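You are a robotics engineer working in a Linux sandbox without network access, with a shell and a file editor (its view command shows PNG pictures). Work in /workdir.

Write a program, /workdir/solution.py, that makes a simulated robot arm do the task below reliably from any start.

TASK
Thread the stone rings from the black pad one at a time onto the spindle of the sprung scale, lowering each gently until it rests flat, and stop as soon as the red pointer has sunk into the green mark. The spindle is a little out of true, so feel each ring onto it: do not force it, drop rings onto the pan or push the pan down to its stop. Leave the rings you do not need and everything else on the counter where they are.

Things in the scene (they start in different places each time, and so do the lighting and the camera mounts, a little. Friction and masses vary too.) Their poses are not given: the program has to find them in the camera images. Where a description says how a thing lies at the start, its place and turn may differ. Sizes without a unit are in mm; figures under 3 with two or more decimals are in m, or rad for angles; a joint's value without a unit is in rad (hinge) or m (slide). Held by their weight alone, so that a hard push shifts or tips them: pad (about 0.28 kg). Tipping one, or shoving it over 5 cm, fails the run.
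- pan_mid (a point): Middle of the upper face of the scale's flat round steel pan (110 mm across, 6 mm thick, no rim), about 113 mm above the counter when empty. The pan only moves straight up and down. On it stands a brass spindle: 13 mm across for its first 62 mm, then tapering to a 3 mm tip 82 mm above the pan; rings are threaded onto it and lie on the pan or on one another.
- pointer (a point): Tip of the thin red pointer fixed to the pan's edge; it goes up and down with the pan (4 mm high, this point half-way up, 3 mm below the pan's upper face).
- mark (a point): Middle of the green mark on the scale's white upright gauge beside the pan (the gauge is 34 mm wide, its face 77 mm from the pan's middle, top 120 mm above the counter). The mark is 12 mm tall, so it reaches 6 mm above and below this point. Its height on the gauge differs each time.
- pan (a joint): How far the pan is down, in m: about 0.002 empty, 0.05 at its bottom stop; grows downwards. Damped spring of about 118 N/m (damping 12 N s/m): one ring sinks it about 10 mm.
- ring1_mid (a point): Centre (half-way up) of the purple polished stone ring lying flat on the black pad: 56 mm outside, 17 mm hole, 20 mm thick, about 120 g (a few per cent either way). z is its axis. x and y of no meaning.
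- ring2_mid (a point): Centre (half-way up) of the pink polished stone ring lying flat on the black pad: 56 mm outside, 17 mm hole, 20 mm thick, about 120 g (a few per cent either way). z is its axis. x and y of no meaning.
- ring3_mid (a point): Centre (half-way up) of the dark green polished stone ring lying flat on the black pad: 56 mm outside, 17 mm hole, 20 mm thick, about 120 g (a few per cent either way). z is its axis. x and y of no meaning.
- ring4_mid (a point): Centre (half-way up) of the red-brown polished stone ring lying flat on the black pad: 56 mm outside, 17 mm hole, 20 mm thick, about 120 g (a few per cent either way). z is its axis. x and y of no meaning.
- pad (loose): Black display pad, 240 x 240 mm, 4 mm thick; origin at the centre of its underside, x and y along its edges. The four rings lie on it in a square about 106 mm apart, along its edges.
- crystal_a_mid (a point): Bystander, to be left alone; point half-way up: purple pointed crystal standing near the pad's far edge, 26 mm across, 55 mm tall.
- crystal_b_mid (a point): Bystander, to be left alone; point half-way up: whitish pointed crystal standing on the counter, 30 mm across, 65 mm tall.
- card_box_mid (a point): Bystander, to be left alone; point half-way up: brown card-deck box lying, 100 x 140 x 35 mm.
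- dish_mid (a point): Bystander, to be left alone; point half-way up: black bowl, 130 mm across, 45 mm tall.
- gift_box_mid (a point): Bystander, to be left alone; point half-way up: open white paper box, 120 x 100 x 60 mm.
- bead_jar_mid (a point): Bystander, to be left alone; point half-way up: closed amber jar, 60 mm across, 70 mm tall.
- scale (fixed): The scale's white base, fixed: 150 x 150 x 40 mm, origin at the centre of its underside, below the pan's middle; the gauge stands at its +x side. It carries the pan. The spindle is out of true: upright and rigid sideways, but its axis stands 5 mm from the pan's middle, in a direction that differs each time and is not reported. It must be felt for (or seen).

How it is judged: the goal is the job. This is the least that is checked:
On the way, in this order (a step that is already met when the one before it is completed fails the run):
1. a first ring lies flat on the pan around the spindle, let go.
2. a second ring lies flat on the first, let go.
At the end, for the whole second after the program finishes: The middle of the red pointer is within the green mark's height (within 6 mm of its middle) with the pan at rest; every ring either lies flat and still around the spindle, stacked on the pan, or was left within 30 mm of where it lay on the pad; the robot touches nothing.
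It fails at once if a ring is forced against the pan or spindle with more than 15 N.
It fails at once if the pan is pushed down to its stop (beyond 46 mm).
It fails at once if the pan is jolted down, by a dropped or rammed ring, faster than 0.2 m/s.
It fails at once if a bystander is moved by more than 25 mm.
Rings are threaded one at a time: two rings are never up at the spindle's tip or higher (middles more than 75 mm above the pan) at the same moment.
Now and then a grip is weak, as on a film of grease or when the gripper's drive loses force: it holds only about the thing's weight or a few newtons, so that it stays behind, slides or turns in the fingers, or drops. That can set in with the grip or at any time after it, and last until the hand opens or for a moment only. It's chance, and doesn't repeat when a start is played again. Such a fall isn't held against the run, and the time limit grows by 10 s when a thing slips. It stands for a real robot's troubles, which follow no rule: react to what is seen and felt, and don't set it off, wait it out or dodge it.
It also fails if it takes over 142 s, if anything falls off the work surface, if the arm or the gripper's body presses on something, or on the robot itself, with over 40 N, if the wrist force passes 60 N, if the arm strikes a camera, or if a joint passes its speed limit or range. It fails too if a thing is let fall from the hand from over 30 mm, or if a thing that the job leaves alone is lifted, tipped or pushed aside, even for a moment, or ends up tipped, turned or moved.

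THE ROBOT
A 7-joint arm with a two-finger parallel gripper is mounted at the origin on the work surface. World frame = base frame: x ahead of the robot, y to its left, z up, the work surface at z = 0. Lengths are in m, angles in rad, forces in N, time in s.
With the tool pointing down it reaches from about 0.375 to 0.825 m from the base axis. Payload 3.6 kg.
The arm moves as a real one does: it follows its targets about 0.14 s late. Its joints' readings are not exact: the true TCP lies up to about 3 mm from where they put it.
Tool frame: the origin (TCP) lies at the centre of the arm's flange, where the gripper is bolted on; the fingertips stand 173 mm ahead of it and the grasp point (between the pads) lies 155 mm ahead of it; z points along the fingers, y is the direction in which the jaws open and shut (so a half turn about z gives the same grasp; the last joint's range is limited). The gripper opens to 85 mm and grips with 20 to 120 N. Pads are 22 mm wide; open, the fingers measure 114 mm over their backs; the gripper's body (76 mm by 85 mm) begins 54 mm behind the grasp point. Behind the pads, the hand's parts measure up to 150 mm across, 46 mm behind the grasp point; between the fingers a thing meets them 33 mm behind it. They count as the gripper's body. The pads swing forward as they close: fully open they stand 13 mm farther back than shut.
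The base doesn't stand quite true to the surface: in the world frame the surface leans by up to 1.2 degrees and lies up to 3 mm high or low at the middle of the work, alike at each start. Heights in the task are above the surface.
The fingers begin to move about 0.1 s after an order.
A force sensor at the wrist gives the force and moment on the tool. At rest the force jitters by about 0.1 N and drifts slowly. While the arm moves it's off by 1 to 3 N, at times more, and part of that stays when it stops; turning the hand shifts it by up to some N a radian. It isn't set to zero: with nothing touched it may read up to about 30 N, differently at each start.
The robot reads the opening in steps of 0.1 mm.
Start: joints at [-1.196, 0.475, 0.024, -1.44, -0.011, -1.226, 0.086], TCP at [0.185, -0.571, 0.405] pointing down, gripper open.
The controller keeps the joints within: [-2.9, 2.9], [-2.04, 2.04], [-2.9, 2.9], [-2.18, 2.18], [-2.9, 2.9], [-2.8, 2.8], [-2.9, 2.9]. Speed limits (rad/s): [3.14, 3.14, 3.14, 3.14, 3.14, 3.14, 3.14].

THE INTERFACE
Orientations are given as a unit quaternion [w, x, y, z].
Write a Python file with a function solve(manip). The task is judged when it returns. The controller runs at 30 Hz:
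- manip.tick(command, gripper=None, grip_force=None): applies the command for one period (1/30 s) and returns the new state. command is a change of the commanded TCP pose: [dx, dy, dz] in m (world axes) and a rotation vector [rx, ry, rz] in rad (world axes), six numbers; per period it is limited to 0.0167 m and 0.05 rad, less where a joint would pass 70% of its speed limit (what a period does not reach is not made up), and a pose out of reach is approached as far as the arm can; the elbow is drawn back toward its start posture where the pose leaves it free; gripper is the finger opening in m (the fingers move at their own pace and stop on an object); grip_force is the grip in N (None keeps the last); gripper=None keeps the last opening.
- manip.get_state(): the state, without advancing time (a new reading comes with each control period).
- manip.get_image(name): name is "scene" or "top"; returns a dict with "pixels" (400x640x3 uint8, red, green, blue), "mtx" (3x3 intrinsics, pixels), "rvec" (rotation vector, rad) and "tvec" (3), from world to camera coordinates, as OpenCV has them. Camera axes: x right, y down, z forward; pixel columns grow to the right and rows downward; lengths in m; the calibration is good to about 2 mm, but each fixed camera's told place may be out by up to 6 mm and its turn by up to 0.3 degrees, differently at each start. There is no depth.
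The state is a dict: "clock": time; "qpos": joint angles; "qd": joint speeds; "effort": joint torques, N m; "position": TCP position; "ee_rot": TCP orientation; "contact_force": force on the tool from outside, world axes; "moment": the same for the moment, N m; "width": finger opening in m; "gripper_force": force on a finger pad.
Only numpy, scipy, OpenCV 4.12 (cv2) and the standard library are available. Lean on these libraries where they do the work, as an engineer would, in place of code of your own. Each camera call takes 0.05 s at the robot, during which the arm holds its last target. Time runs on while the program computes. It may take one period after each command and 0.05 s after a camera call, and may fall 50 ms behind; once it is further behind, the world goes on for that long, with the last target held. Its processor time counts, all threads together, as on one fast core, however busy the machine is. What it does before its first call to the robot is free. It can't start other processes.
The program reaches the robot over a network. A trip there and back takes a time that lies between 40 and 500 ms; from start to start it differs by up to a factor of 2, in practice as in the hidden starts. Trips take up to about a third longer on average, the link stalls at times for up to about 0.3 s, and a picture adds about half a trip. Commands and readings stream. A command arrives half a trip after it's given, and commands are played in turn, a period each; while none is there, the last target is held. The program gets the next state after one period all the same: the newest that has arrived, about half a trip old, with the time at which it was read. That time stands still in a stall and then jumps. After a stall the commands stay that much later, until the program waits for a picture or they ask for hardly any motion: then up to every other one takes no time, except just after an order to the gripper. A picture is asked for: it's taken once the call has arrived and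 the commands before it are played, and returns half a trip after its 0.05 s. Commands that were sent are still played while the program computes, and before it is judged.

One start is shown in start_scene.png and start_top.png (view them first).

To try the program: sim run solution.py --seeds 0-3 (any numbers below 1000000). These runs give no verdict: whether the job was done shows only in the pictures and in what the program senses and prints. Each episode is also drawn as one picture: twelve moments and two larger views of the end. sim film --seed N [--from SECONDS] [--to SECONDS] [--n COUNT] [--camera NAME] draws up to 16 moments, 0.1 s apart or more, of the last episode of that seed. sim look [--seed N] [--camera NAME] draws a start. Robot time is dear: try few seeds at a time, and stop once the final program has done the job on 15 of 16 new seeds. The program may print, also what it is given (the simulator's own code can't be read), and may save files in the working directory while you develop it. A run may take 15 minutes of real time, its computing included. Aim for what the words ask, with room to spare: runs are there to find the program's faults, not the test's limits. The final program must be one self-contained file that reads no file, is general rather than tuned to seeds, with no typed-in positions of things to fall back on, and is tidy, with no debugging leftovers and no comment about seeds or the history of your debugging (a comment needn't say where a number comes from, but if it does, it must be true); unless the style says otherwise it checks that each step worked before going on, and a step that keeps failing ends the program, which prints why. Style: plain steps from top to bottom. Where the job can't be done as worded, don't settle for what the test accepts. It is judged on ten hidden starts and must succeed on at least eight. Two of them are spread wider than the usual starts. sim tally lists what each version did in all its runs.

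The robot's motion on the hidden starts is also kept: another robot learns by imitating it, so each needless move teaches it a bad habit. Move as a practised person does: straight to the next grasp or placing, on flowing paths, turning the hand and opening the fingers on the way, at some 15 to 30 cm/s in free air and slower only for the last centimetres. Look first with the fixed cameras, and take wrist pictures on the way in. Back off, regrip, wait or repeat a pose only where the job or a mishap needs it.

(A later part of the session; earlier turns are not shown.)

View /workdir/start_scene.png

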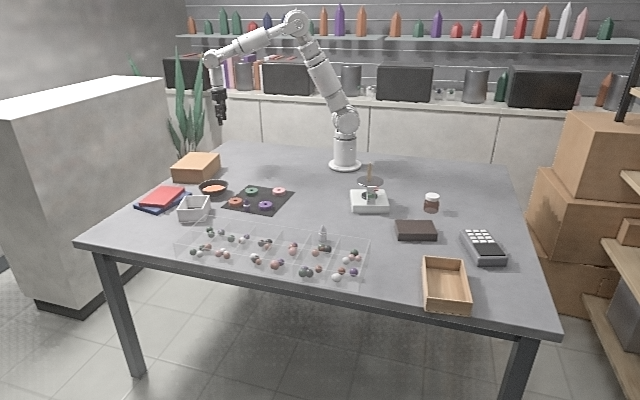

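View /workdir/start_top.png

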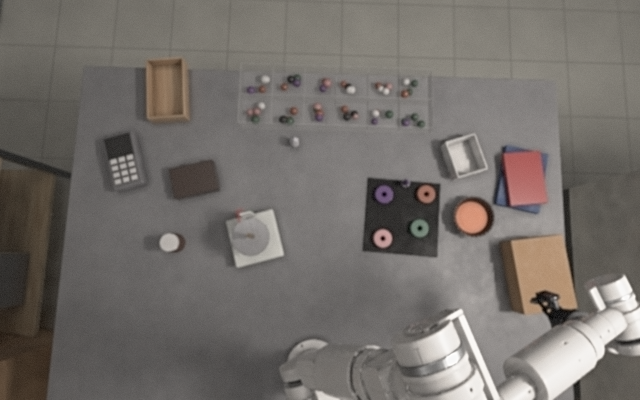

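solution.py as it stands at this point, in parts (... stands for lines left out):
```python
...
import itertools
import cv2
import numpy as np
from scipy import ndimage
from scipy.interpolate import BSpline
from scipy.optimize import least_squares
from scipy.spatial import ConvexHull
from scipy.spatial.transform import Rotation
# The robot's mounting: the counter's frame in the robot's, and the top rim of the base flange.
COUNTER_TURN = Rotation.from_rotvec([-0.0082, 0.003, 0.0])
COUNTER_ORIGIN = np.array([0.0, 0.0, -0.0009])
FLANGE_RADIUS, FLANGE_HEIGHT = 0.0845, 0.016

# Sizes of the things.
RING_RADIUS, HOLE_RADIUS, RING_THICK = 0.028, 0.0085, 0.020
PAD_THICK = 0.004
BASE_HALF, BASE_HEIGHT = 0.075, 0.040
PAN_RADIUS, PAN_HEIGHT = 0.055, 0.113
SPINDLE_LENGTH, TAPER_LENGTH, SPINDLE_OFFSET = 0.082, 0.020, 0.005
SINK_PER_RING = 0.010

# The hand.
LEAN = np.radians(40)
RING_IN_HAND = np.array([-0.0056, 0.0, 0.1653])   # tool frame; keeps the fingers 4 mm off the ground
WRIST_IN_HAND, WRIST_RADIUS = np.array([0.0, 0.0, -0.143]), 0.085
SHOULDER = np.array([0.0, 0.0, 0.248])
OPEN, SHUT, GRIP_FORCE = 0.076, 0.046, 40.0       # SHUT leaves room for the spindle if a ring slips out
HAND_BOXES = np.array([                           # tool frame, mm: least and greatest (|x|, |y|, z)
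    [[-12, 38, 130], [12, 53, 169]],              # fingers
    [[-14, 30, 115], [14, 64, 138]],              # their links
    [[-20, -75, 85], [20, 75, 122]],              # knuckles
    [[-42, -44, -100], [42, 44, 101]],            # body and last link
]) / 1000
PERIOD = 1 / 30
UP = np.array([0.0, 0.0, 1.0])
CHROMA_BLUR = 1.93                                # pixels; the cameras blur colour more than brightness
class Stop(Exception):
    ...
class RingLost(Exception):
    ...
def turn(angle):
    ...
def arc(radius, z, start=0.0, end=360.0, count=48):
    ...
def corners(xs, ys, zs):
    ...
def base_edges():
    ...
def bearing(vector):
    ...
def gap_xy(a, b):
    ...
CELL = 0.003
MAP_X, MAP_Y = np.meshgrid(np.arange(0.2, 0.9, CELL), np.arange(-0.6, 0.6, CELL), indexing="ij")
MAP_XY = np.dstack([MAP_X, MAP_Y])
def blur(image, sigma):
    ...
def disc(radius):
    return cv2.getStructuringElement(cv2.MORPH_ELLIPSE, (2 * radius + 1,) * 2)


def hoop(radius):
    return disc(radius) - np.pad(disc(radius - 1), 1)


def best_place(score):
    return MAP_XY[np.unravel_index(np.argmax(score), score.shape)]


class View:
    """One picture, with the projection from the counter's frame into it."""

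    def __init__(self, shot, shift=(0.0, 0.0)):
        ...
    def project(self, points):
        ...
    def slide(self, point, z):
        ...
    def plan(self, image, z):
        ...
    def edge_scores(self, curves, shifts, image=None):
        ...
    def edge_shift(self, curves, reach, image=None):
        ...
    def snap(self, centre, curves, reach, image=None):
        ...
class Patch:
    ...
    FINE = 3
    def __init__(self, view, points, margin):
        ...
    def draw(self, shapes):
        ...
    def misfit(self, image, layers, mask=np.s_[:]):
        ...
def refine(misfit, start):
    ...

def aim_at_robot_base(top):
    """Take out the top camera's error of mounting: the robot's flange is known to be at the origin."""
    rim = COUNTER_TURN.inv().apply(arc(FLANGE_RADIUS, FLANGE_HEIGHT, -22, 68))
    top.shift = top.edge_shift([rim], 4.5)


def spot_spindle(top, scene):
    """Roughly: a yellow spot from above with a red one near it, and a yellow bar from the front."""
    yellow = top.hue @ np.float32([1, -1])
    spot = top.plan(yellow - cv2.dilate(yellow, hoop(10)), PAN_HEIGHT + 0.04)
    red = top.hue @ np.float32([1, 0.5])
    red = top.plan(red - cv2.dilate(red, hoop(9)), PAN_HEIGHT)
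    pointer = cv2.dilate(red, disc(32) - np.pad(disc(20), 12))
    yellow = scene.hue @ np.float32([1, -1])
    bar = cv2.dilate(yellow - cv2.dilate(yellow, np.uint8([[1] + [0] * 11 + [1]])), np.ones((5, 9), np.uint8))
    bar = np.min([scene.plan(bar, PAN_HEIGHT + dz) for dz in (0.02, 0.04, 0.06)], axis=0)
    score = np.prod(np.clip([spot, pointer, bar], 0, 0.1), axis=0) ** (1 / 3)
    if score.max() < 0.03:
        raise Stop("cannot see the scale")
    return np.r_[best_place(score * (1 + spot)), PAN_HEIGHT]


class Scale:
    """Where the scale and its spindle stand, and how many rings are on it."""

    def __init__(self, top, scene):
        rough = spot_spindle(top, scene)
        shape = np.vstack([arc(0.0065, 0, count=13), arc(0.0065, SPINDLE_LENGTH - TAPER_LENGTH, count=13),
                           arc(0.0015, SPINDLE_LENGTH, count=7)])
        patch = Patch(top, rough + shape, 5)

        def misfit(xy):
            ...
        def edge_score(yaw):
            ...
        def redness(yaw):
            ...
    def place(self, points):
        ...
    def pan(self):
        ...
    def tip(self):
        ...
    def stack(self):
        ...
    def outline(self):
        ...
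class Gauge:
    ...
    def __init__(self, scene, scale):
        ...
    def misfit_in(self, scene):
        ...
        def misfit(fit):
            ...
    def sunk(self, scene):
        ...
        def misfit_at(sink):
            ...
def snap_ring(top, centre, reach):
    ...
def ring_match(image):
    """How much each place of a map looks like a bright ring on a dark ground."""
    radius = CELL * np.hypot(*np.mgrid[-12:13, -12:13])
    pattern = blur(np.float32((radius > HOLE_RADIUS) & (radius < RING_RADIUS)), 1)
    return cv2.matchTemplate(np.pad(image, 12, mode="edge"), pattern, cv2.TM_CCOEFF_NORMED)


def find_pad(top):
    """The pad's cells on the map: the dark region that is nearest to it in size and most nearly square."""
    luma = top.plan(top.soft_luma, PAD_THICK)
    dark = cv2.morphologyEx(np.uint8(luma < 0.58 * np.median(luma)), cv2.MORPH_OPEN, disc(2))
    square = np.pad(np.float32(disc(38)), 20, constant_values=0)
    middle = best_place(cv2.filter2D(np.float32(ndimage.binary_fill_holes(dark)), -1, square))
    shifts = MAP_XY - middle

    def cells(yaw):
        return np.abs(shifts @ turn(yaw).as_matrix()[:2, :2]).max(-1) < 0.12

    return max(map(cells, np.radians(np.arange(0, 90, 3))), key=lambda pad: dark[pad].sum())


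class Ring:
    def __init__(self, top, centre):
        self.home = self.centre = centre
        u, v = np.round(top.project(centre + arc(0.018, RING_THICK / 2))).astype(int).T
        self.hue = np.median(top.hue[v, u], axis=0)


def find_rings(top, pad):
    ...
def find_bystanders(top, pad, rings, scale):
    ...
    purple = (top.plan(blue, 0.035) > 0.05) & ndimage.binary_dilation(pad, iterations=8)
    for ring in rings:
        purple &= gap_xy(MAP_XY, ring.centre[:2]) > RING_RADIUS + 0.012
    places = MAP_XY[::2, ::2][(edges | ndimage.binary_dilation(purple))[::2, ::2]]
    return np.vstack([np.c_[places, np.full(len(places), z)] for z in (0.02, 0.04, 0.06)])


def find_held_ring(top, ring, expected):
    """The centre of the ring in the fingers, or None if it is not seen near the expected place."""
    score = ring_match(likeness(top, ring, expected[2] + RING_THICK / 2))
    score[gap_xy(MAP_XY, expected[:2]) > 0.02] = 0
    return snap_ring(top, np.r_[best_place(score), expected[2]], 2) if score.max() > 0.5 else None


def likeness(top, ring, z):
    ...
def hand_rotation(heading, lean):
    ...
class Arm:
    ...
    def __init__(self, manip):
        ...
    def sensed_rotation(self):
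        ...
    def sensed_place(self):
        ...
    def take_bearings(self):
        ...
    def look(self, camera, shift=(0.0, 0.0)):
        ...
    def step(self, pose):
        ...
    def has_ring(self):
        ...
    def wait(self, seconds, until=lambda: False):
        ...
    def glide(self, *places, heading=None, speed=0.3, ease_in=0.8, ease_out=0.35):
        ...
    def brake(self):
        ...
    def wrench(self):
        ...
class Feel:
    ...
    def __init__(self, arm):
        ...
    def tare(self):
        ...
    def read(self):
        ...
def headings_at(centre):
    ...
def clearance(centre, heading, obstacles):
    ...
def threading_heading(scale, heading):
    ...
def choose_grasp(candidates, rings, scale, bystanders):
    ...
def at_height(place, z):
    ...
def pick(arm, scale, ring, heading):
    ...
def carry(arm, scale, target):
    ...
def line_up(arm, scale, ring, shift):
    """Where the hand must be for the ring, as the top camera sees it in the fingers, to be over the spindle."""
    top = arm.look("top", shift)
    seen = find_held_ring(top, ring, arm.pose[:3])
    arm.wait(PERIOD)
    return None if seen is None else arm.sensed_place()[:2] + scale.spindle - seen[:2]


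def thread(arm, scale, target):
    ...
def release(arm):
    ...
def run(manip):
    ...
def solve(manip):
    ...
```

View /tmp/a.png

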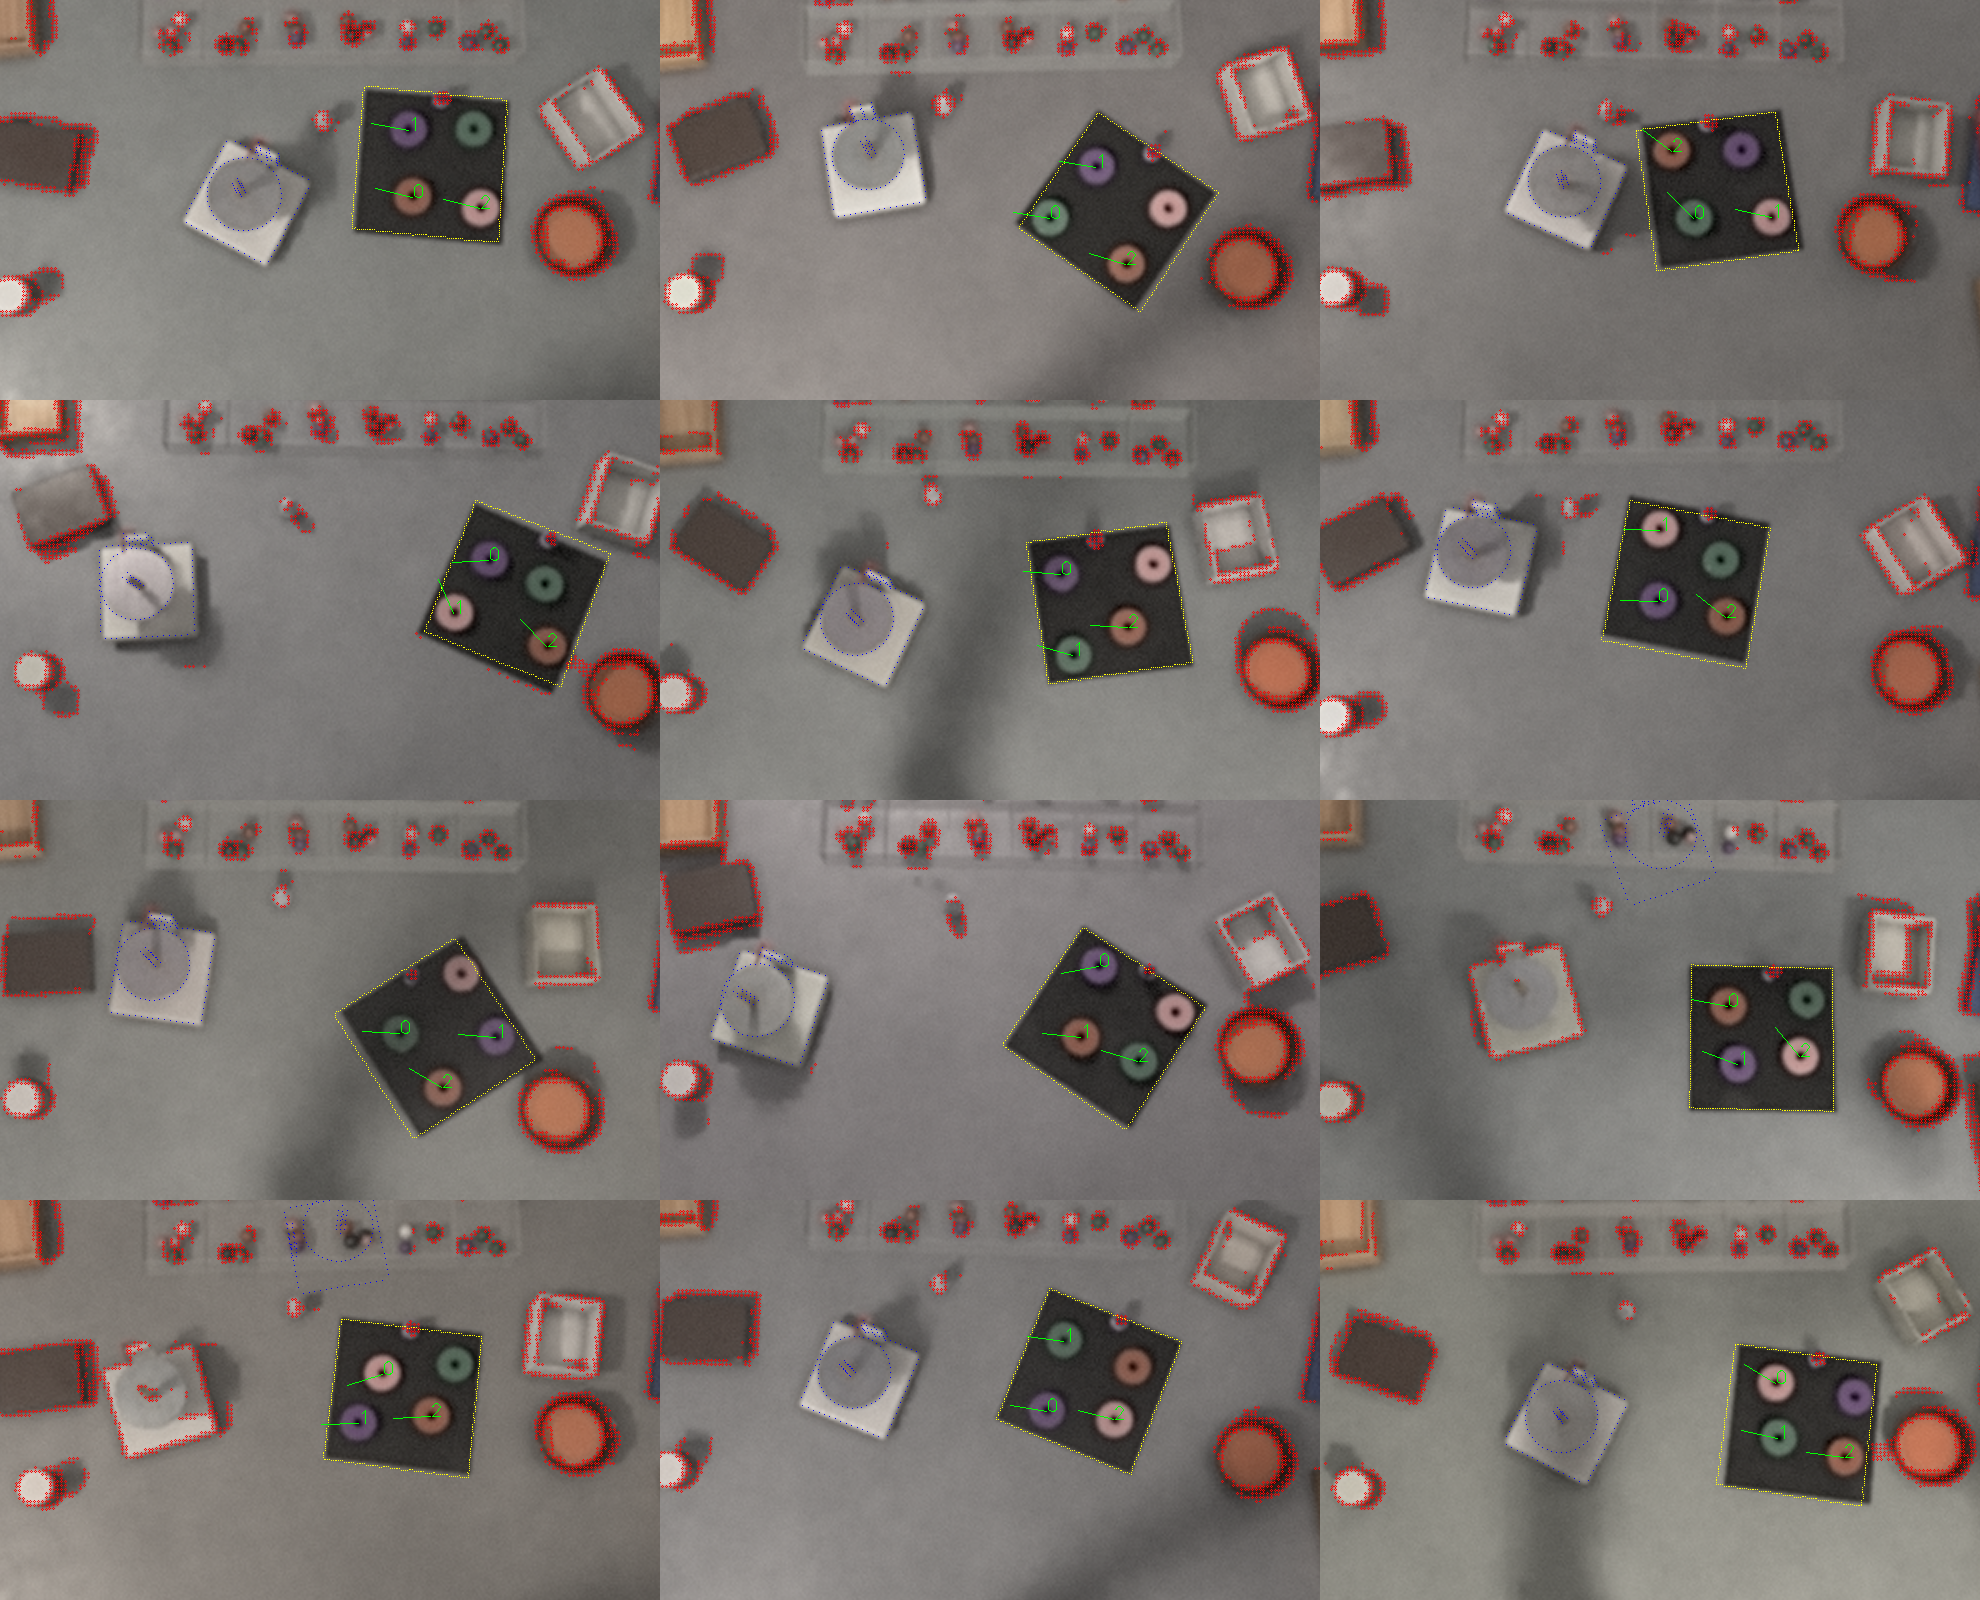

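```bash
cd /workdir; python3 - <<'E'
import re
s=open('solution.py').read()
a=s.index('def spot_spindle');b=s.index('class Scale')
s=s[:a]+'''def spot_spindle(top, scene):
    """Roughly: from above a yellow spot on a plain disc with red at its edge, from the front a yellow bar."""
    yellow = top.hue @ np.float32([1, -1])
    spot = top.plan(yellow - cv2.dilate(yellow, hoop(10)), PAN_HEIGHT + 0.04)
    spread = cv2.morphologyEx(top.hue, cv2.MORPH_GRADIENT, hoop(10) | np.pad(hoop(9), 1)).sum(2)
    red = top.hue @ np.float32([1, 0.5])
    red = top.plan(red - cv2.dilate(red, hoop(9)), PAN_HEIGHT)
    pointer = cv2.dilate(red, disc(32) - np.pad(disc(20), 12))
    yellow = scene.hue @ np.float32([1, -1])
    bar = cv2.dilate(yellow - cv2.dilate(yellow, np.uint8([[1] + [0] * 11 + [1]])), np.ones((5, 9), np.uint8))
    bar = np.min([scene.plan(bar, PAN_HEIGHT + dz) for dz in (0.02, 0.04, 0.06)], axis=0)
    plain = np.clip(spot - top.plan(spread, PAN_HEIGHT + 0.04), 0, None)
    score = np.cbrt(plain * np.clip(pointer, 0, 0.06) * np.clip(bar, 0, 0.06))
    DBG.append(score)
    if score.max() < 0.02:
        raise Stop("cannot see the scale")
    return np.r_[best_place(score), PAN_HEIGHT]

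DBG=[]
'''+s[b:]
a=s.index('def find_pad');b=s.index('class Ring:')
s=s[:a]+'''def find_pad(top):
    """The pad's cells on the map: the square around the core of the widest dark region."""
    luma = top.plan(top.soft_luma, PAD_THICK)
    dark = cv2.morphologyEx(np.uint8(luma < 0.6 * np.median(luma)), cv2.MORPH_OPEN, disc(1))
    depth = cv2.distanceTransform(np.pad(cv2.morphologyEx(dark, cv2.MORPH_CLOSE, disc(14)), 1),
                                  cv2.DIST_L2, 5)[1:-1, 1:-1]
    core = (depth > 0.55 * depth.max()) & (gap_xy(MAP_XY, best_place(depth)) < 0.1)
    middle, _, angle = cv2.minAreaRect(MAP_XY[core].astype(np.float32))
    return np.abs((MAP_XY - middle) @ turn(np.radians(angle)).as_matrix()[:2, :2]).max(-1) < PAD_HALF


'''+s[b:]
s=s.replace('PAD_THICK = 0.004','PAD_HALF, PAD_THICK = 0.120, 0.004')
open('solution.py','w').write(s)
s=open('dev/off.py').read()
s=s.replace("    print(f,","    S=DBG[-1];txt+=f' sc {S.max():.3f} {S[gap_xy(MAP_XY,best_place(S))>.03].max():.3f}'\n    print(f,")
open('dev/off.py','w').write(s)
E
OMP_NUM_THREADS=1 python3 dev/off.py
```

View /tmp/b.png

```text
data/s0.pkl [-1.1 -1.4] [ 2.1 -1.7] [  0.8   0.7 109.8  87.9] 21.9 4  [76>76 15] [79>79 17] [75>75 24] sc 0.068 0.062 [ 28.9 145.6 175.8  24.4 134.8  60.5]
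data/s1.pkl [-2.9  1.5] [0.1 1.8] [ -1.2   0.8 109.6  81.2] 28.5 4  [73>78 32] [102>102 5] [54>78 -8] sc 0.067 0.040 [ 20.6  87.8 130.3  17.6 122.2  60. ]
data/s2.pkl [-0.5 -2.3] [1.7 2.1] [  0.2   0.3 112.4  83.5] 28.8 4  [46>74 16] [78>78 19] [52>74 3] sc 0.058 0.024 [ 18.8 112.2 109.6  22.5 127.1  64.3]
data/s3.pkl [ 1.3 -0.4] [-1.1  1.3] [  0.4   1.  109.5  86.4] 23.0 4  [84>93 12] [91>93 8] [66>93 -10] sc 0.047 0.031 [ 23.1 133.  150.7  20.8 130.7  52.6]
data/s4.pkl [-0.3  1. ] [ 0.8 -1.2] [ -0.3   0.2 109.3  89.3] 20.0 4  [86>86 21] [74>85 31] [87>87 30] sc 0.058 0.040 [ 16.5  98.6 139.9  22.6 122.8  55.4]
data/s5.pkl [-0.9  0.2] [1.1 0.2] [ -1.1   1.3 111.7  84.1] 27.6 4  [88>88 31] [89>89 14] [50>86 14] sc 0.058 0.043 [ 19.2 111.2 109.4  21.7  86.8  38.5]
data/s6.pkl [1.6 0.8] [-1.4  0.9] [ -1.1   2.1 109.2  87.3] 22.0 4  [86>86 22] [86>86 15] [60>86 77] sc 0.051 0.034 [ 11.8  78.1 146.5  19.7  99.2  31.8]
data/s7.pkl [ 1.3 -0.2] [ 1.2 -0.1] [ -0.8   1.3 110.6  78.7] 31.9 4  [102>102 16] [85>99 52] [74>99 15] sc 0.064 0.031 [ 15.1  96.8 132.4  18.4 100.8  51.4]
data/s8.pkl [ 0.5 -0. ] [-6.  -5.2] [  0.2  -0.1 118.4  89.5] 28.9 4  [80>80 13] [70>80 46] [40>80 13] sc 0.056 0.054 [ 11.8  81.9  88.   15.9 113.7  47.9]
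data/s9.pkl [-1.2 -2.3] [-4.8 -1. ] [  2.3  -0.2 127.5  61.3] 66.2 4  [107>100 13] [89>89 78] [92>92 14] sc 0.054 0.052 [ 15.7 101.2 287.2  15.3 106.4  49.3]
data/s10.pkl [-0.6  0.2] [3.  1.4] [  0.5   0.7 111.6  88.9] 22.7 4  [83>83 37] [84>84 63] [76>82 11] sc 0.066 0.034 [ 17.4  92.9 223.8  21.5 116.   56. ]
data/s11.pkl [0.8 2.6] [-1.4 -0.4] [ -0.4  -0.6 112.7  81. ] 31.7 4  [57>78 13] [78>78 69] [82>82 19] sc 0.045 0.034 [ 17.3 115.7 155.3  22.4 115.   57.9]
data/s12.pkl [-1.2 -0.8] [1.  2.5] [ -0.2  -0.4 110.5  87.9] 22.7 4  [83>96 16] [91>96 30] [68>96 12] sc 0.051 0.046 [ 20.7  99.5  97.2  22.9 113.2  51. ]
data/s13.pkl [-1.  -1.5] [0.3 1.3] [  1.1   0.6 113.1  90.4] 22.7 4  [77>88 12] [71>88 24] [83>88 14] sc 0.055 0.045 [ 17.4 106.8 116.6  19.6  91.3  41.3]
data/s14.pkl [-0.7  0.4] [-0.9  0.7] [  3.5   1.2 108.9  88.6] 20.3 4  [67>93 12] [74>93 2] [69>93 -10] sc 0.066 0.038 [ 24.3  91.3 120.8  19.2 115.1  54.2]
data/s15.pkl [-0.6  0.1] [1.4 0.9] [ -1.3  -1.5 111.2  89.1] 22.1 4  [82>82 16] [76>81 65] [86>86 15] sc 0.055 0.034 [ 21.1 127.1 152.5  15.5  97.4  57.5]
data/s16.pkl [1.8 0.9] [1.7 2.1] [ -0.2   0.4 110.4  90.8] 19.6 4  [86>91 13] [76>91 68] [37>91 12] sc 0.058 0.044 [ 26.   94.9 115.3  21.1 107.5  48.6]
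data/s17.pkl [-2.1  2.2] [0.4 1.6] [ -1.7   1.2 111.6  84.8] 26.8 4  [91>91 14] [71>85 65] [66>85 13] sc 0.058 0.045 [ 17.9 119.6 158.7  20.6 118.2  54. ]
data/s18.pkl [-0.6 -0.9] [2.2 3.1] [  0.1   0.5 111.5  88.7] 22.8 4  [73>90 19] [109>109 10] [59>90 12] sc 0.066 0.056 [ 29.8 121.2 233.1  21.6 112.2  43.9]
data/s19.pkl [-1.  -1.9] [-2.  -5.7] [ -0.8   1.7 104.9  80.7] 24.1 4  [104>106 35] [102>106 62] [95>106 33] sc 0.062 0.043 [ 16.3 102.4 189.8  20.4 105.8  47.9]
[19.6 20.  20.3 21.9 22.  22.1 22.7 22.7 22.7 22.8 23.  24.1 26.8 27.6 28.5 28.8 28.9 31.7 31.9 66.2]
```

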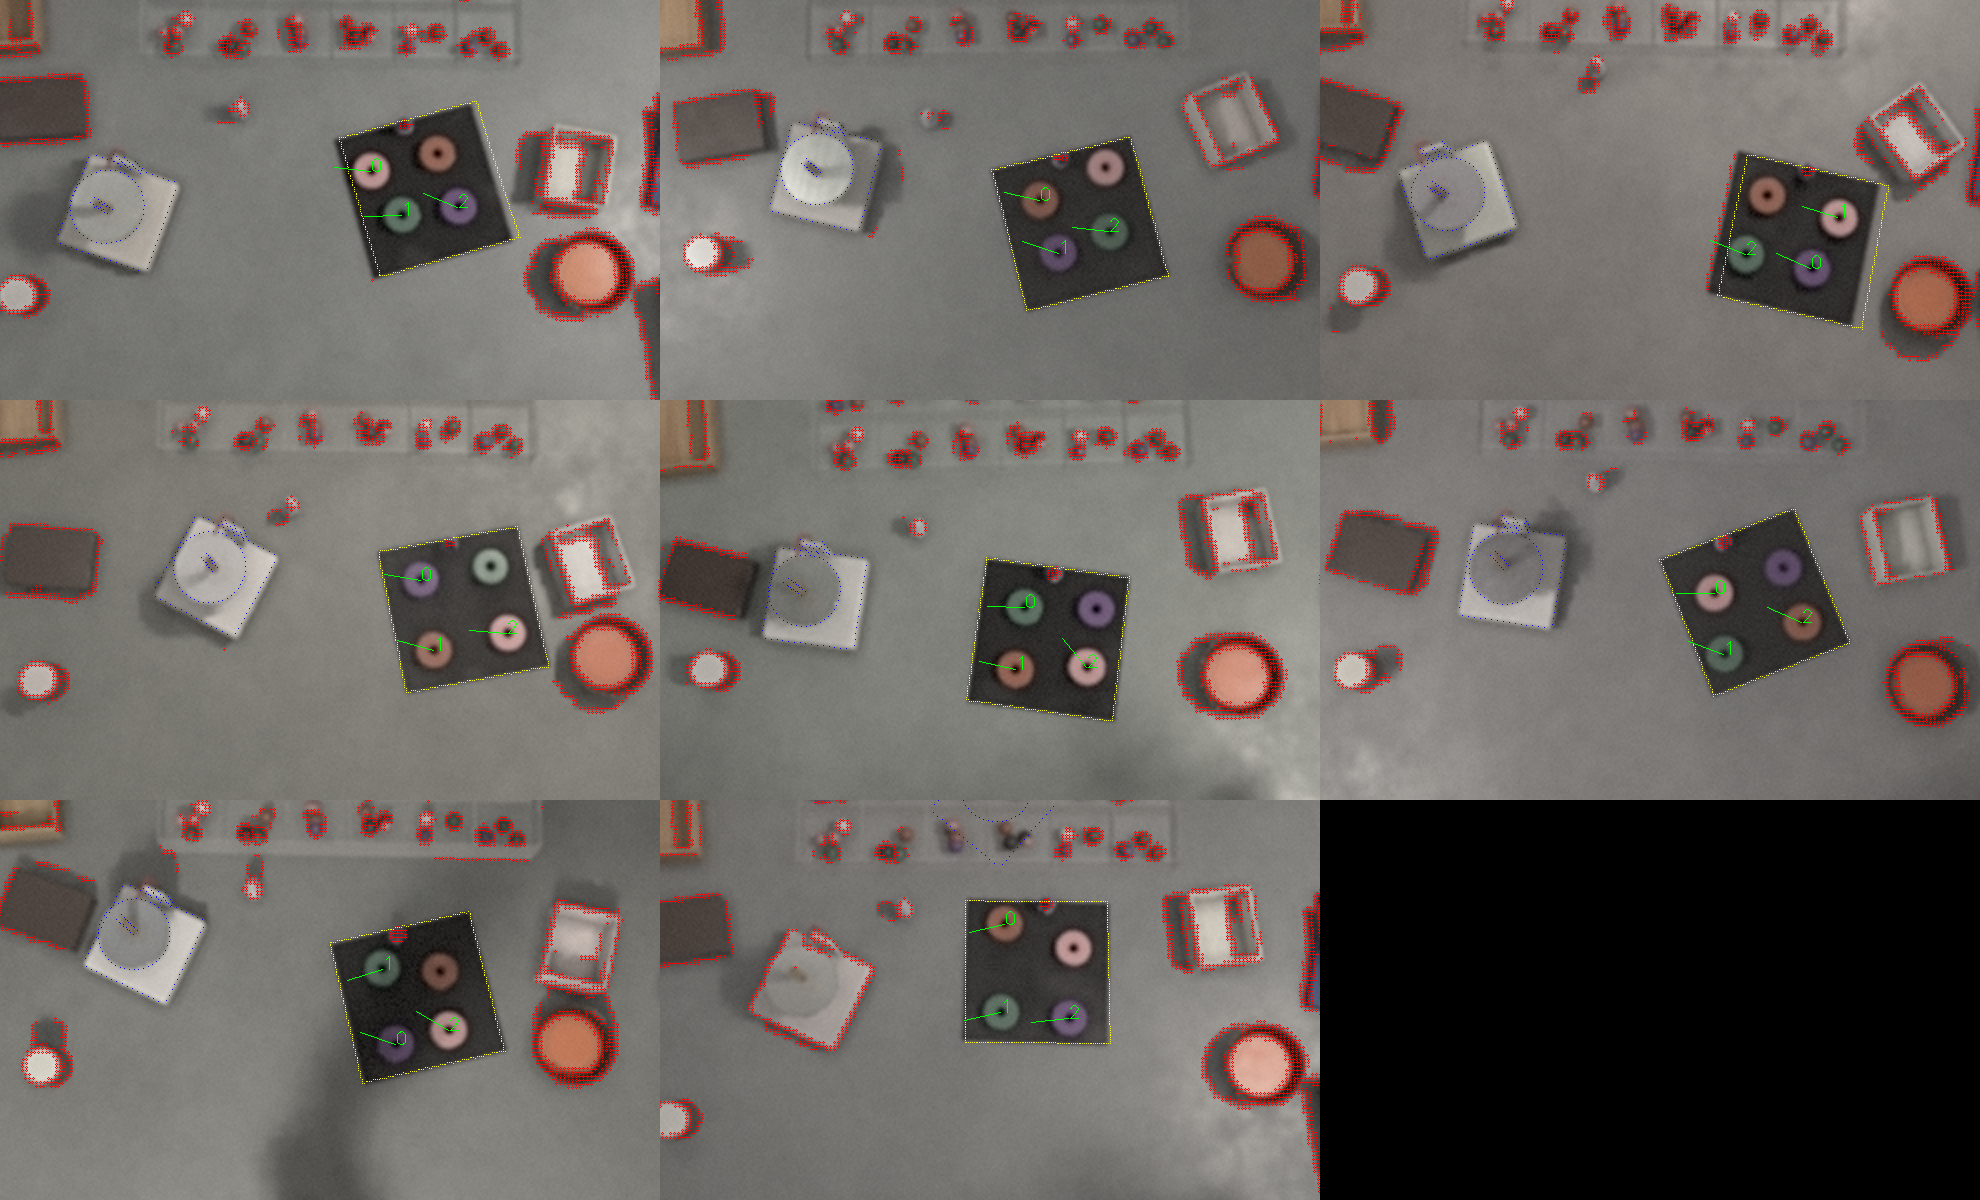

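```bash
cd /workdir; python3 - <<'E'
s=open('solution.py').read()
a=s.index('def spot_spindle');b=s.index('DBG=[]')
s=s[:a]+'''def match(image, pattern):
    """Normalised correlation with a pattern of odd size, centred on each place of the image."""
    padded = np.pad(image, [(size // 2,) for size in pattern.shape], mode="edge")
    return cv2.matchTemplate(padded, np.float32(pattern), cv2.TM_CCOEFF_NORMED)


def spot_spindle(top, scene):
    """Roughly: a lone yellow spot from above that is also a lone yellow upright bar from the front."""
    yellow = np.float32([1, -1])
    spot = match(top.hue @ yellow, blur(np.pad(np.float32(disc(3)), 11), CHROMA_BLUR))
    bar = match(scene.hue @ yellow, blur(np.pad(np.ones((18, 3)), ((5, 4), (9, 9))), CHROMA_BLUR))
    halfway = PAN_HEIGHT + SPINDLE_LENGTH / 2
    score = top.plan(spot, halfway).clip(0) * scene.plan(cv2.dilate(bar, disc(4)), halfway).clip(0)
    DBG.append(score)
    if score.max() < 0.4:
        raise Stop("cannot see the spindle")
    return np.r_[best_place(score), PAN_HEIGHT]

'''+s[b:]
a=s.index('def find_pad');b=s.index('class Ring:')
s=s[:a]+'''def find_pad(top):
    """The pad's cells on the map: the square of its size that is darkest against its border."""
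    luma = top.plan(top.soft_luma, PAD_THICK)[::2, ::2]
    dark = np.float32(luma < 0.6 * np.median(luma))

    def square(places, yaw):
        return np.abs(places @ turn(yaw).as_matrix()[:2, :2]).max(-1) < PAD_HALF

    around = 2 * CELL * np.dstack(np.mgrid[-30:31, -30:31])
    scores = {yaw: match(dark, square(around, yaw)) for yaw in np.radians(np.arange(0, 90, 5))}
    yaw = max(scores, key=lambda key: scores[key].max())
    return square(MAP_XY - best_place(scores[yaw], MAP_XY[::2, ::2]), yaw)


'''+s[b:]
s=s.replace('''def best_place(score):
    return MAP_XY[''','''def best_place(score, places=MAP_XY):
    return places[''')
s=s.replace('''    pattern = blur(np.float32((radius > HOLE_RADIUS) & (radius < RING_RADIUS)), 1)
    return cv2.matchTemplate(np.pad(image, 12, mode="edge"), pattern, cv2.TM_CCOEFF_NORMED)''','''    return match(image, blur(np.float32((radius > HOLE_RADIUS) & (radius < RING_RADIUS)), 1))''')
open('solution.py','w').write(s)
E
OMP_NUM_THREADS=1 python3 dev/off.py
```

View /tmp/b.png

```text
data/s0.pkl [-1.1 -1.4] [ 2.1 -1.7] [  0.8   0.7 109.8  87.9] 21.9 4  [76>76 15] [79>79 17] [75>75 24] sc 0.901 0.501 [ 23.7  54.8 128.1  39.8 107.   47.6]
data/s1.pkl [-2.9  1.5] [0.2 1.9] [ -1.1  -0.  110.8  82.1] 28.7 4  [79>79 31] [79>79 60] [73>78 32] sc 0.777 0.630 [15.7 41.8 73.5 30.3 80.3 32.7]
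data/s2.pkl [-0.5 -2.3] [1.7 2.1] [  0.3   0.4 112.4  83.7] 28.6 4  [46>74 16] [78>78 19] [62>74 -1] sc 0.909 0.351 [ 12.2  43.3  78.4  39.1 105.8  40.5]
data/s3.pkl [ 1.3 -0.4] [-1.1  1.3] [  0.4   1.  109.5  86.4] 23.0 4  [91>93 27] [94>94 43] [84>93 12] sc 0.857 0.673 [14.4 51.7 74.2 29.2 95.6 42. ]
data/s4.pkl [-0.3  1. ] [ 0.8 -1.2] [ -0.3   0.2 109.3  89.3] 20.0 4  [86>86 21] [74>85 31] [87>87 30] sc 0.816 0.384 [14.6 37.8 80.7 29.4 98.4 39.2]
data/s5.pkl [-0.9  0.2] [1.1 0.2] [ -1.    1.6 111.5  83.8] 27.6 4  [88>88 31] [89>89 14] [50>86 14] sc 0.860 0.668 [ 12.9  48.  149.8  32.6 101.5  49.4]
data/s6.pkl [1.6 0.8] [-1.4  0.9] [ -1.1   2.1 109.2  87.3] 22.0 4  [86>86 22] [86>86 15] [60>86 77] sc 0.769 0.582 [ 20.9  45.4 188.2  41.6 103.   44. ]
data/s7.pkl [ 1.3 -0.2] [ 1.2 -0.1] [ -0.8   1.3 110.6  78.7] 31.9 4  [102>102 16] [85>99 52] [74>99 15] sc 0.865 0.438 [16.6 37.9 97.6 33.7 90.  33.3]
data/s8.pkl [ 0.5 -0. ] [-0.2  2.4] [  2.5  -0.8 114.6  87. ] 27.6 4  [80>80 13] [70>80 46] [40>80 13] sc 0.602 0.511 [ 12.4  38.3 143.9  45.1 123.7  49.1]
data/s9.pkl [-1.2 -2.3] [-0.2  1.4] [  1.6   0.3 110.   93.9] 16.1 4  [94>94 13] [92>92 27] [92>92 14] sc 0.842 0.627 [ 21.5  68.6 156.6  45.5 121.5  47.8]
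data/s10.pkl [-0.6  0.2] [2.9 1.4] [  0.    0.8 111.7  88.9] 22.9 4  [83>83 37] [84>84 63] [76>82 11] sc 0.893 0.402 [ 22.1  77.4 182.2  55.5 134.8  61. ]
data/s11.pkl [0.8 2.6] [-1.4 -0.4] [ -0.4  -0.6 112.7  81. ] 31.7 4  [57>78 13] [78>78 69] [82>82 19] sc 0.869 0.361 [ 19.3  63.  188.   41.3 123.6  49.4]
data/s12.pkl [-1.2 -0.8] [1.  2.5] [  0.1  -0.5 110.6  87.9] 22.6 4  [83>96 16] [91>96 37] [68>96 12] sc 0.885 0.593 [ 19.6  58.1  86.6  36.2 101.1  61.4]
data/s13.pkl [-1.  -1.5] [0.9 1.2] [ -2.1   0.6 112.7  90.5] 22.1 4  [77>88 12] [71>88 24] [83>88 14] sc 0.881 0.578 [ 14.3  61.8 130.8  31.3  98.6  43.5]
data/s14.pkl [-0.7  0.4] [-0.9  0.7] [  3.5   1.2 108.9  88.6] 20.3 4  [69>93 16] [95>95 41] [67>93 12] sc 0.840 0.462 [ 14.7  59.4 149.   39.4 119.4  49.3]
data/s15.pkl [-0.6  0.1] [1.4 0.9] [ -1.3  -1.5 111.2  89.1] 22.1 4  [82>82 16] [76>81 65] [86>86 15] sc 0.917 0.427 [ 16.8  55.5 132.3  40.7 105.7  41.7]
data/s16.pkl [1.8 0.9] [1.7 2.2] [  0.    0.7 110.6  90.9] 19.7 4  [86>91 13] [76>91 68] [37>91 12] sc 0.872 0.681 [ 16.8  44.9 127.6  33.  105.6  36.8]
data/s17.pkl [-2.1  2.2] [0.4 1.6] [ -1.7   1.2 111.6  84.8] 26.8 4  [91>91 14] [71>85 65] [66>85 13] sc 0.893 0.770 [ 23.4  57.5 141.1  43.  137.6  54.5]
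data/s18.pkl [-0.6 -0.9] [2.2 3.1] [  0.1   0.5 111.5  88.7] 22.8 4  [73>90 19] [109>109 10] [59>90 12] sc 0.807 0.536 [ 17.7  70.6 216.7  47.6 121.8  55.8]
data/s19.pkl [-1.  -1.9] [ 0.9 -0.4] [ -3.   -1.4 111.8  89.6] 22.2 4  [92>92 45] [94>94 40] [90>90 31] sc 0.838 0.462 [ 20.4  68.4 190.9  51.2 155.1  53.5]
[16.1 19.7 20.  20.3 21.9 22.  22.1 22.1 22.2 22.6 22.8 22.9 23.  26.8 27.6 27.6 28.6 28.7 31.7 31.9]
```

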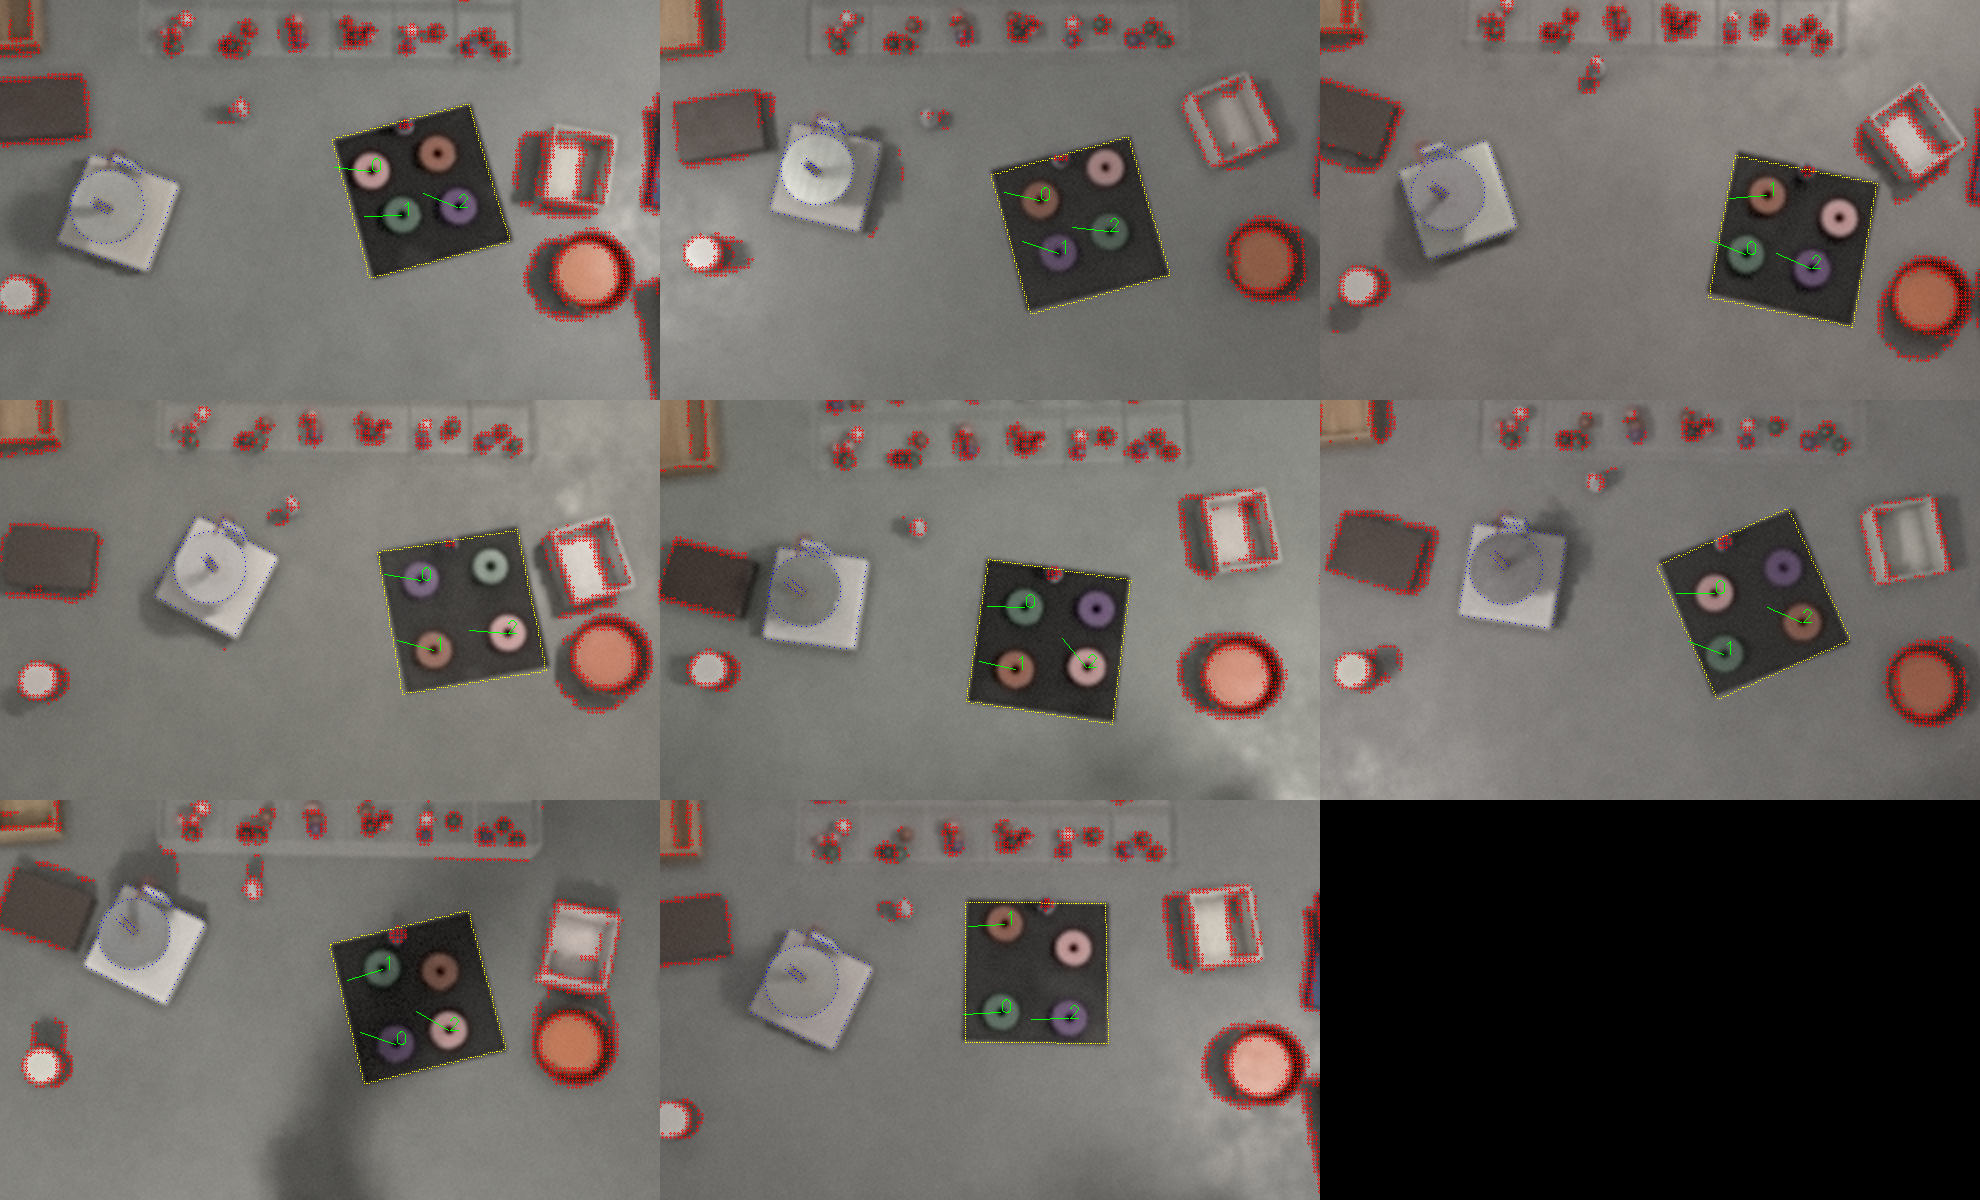

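```bash
cd /workdir; cat > dev/tail.py <<'E'

# ---- development recorder ----
import pickle as _pk, time as _tm, traceback as _tb, sys as _sys
_solve = solve
REC = dict(log=[], pics=[], ev=[])
class _M:
    def __init__(s, m): s.m = m
    def get_state(s): return s.m.get_state()
    def tick(s, c, g=None, f=None):
        g = HOOK(s, g)
        st = s.m.tick(c, g, f); fr = _sys._getframe(1); a = fr.f_locals.get('self'); names = []
        pose = fr.f_locals.get('pose')
        while fr: names.append(fr.f_code.co_name); fr = fr.f_back
        d = dict(st, g=g, stack=names[:4])
        if pose is not None:
            a.state = st; d.update(pose=np.array(pose), place=a.sensed_place())
        REC['log'].append(d); return st
    def get_image(s, n):
        im = s.m.get_image(n); REC['pics'].append((n, len(REC['log']), im, s.m.get_state())); return im
def HOOK(s, g): return g
def _wrap(name):
    f = globals()[name]
    def w(*a, **k):
        i = len(REC['log'])
        r = f(*a, **k)
        REC['ev'].append((name, i, len(REC['log']), r if not isinstance(r, tuple) else None, [np.array(x) for x in a if isinstance(x, np.ndarray)]))
        return r
    globals()[name] = w
for _n in ('pick', 'carry', 'line_up', 'thread', 'release', 'find_held_ring'): _wrap(_n)
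#EXTRA
def solve(manip):
    try: _solve(_M(manip))
    except Exception: _tb.print_exc(file=_sys.stdout)
    f = f'data/run_{_tm.time_ns()}.pkl'; _pk.dump(REC, open(f, 'wb')); print('SAVED', f)
E
cat > dev/go.sh <<'E'
#!/bin/bash
# usage: go.sh seeds [extra.py]
cd /workdir
python3 - "$2" <<'P'
import sys
t=open('dev/tail.py').read()
if sys.argv[1]:t=t.replace('#EXTRA',open(sys.argv[1]).read())
open('dev/rec.py','w').write(open('solution.py').read()+t)
P
sim run dev/rec.py --seeds $1 > /tmp/o.txt; grep -v SAVED /tmp/o.txt
python3 - <<'P'
import re,os
for b in re.split(r'(?m)^(?=seed \d+: )',open('/tmp/o.txt').read()):
    m=re.match(r'seed (\d+): .*?SAVED (\S+)',b,re.S)
    if m:os.rename(m[2],f'data/r{m[1]}.pkl')
P
E
chmod +x dev/go.sh; dev/go.sh 1
```

```text
seed 1: ran (14.04 s, 0.28 s of it while the program computed)
  peaks (forces smoothed over 0.04 s; joint_speed as a share of its limit): {'wrist_N': 13.6, 'joint_speed': 0.7}
  printed:
    the pointer stands 28.4 mm above the middle of the mark
    stopped: the ring does not go onto the spindle
seed 1 drawn, picture: /workdir/pics/film_22_1.png
1 run
```

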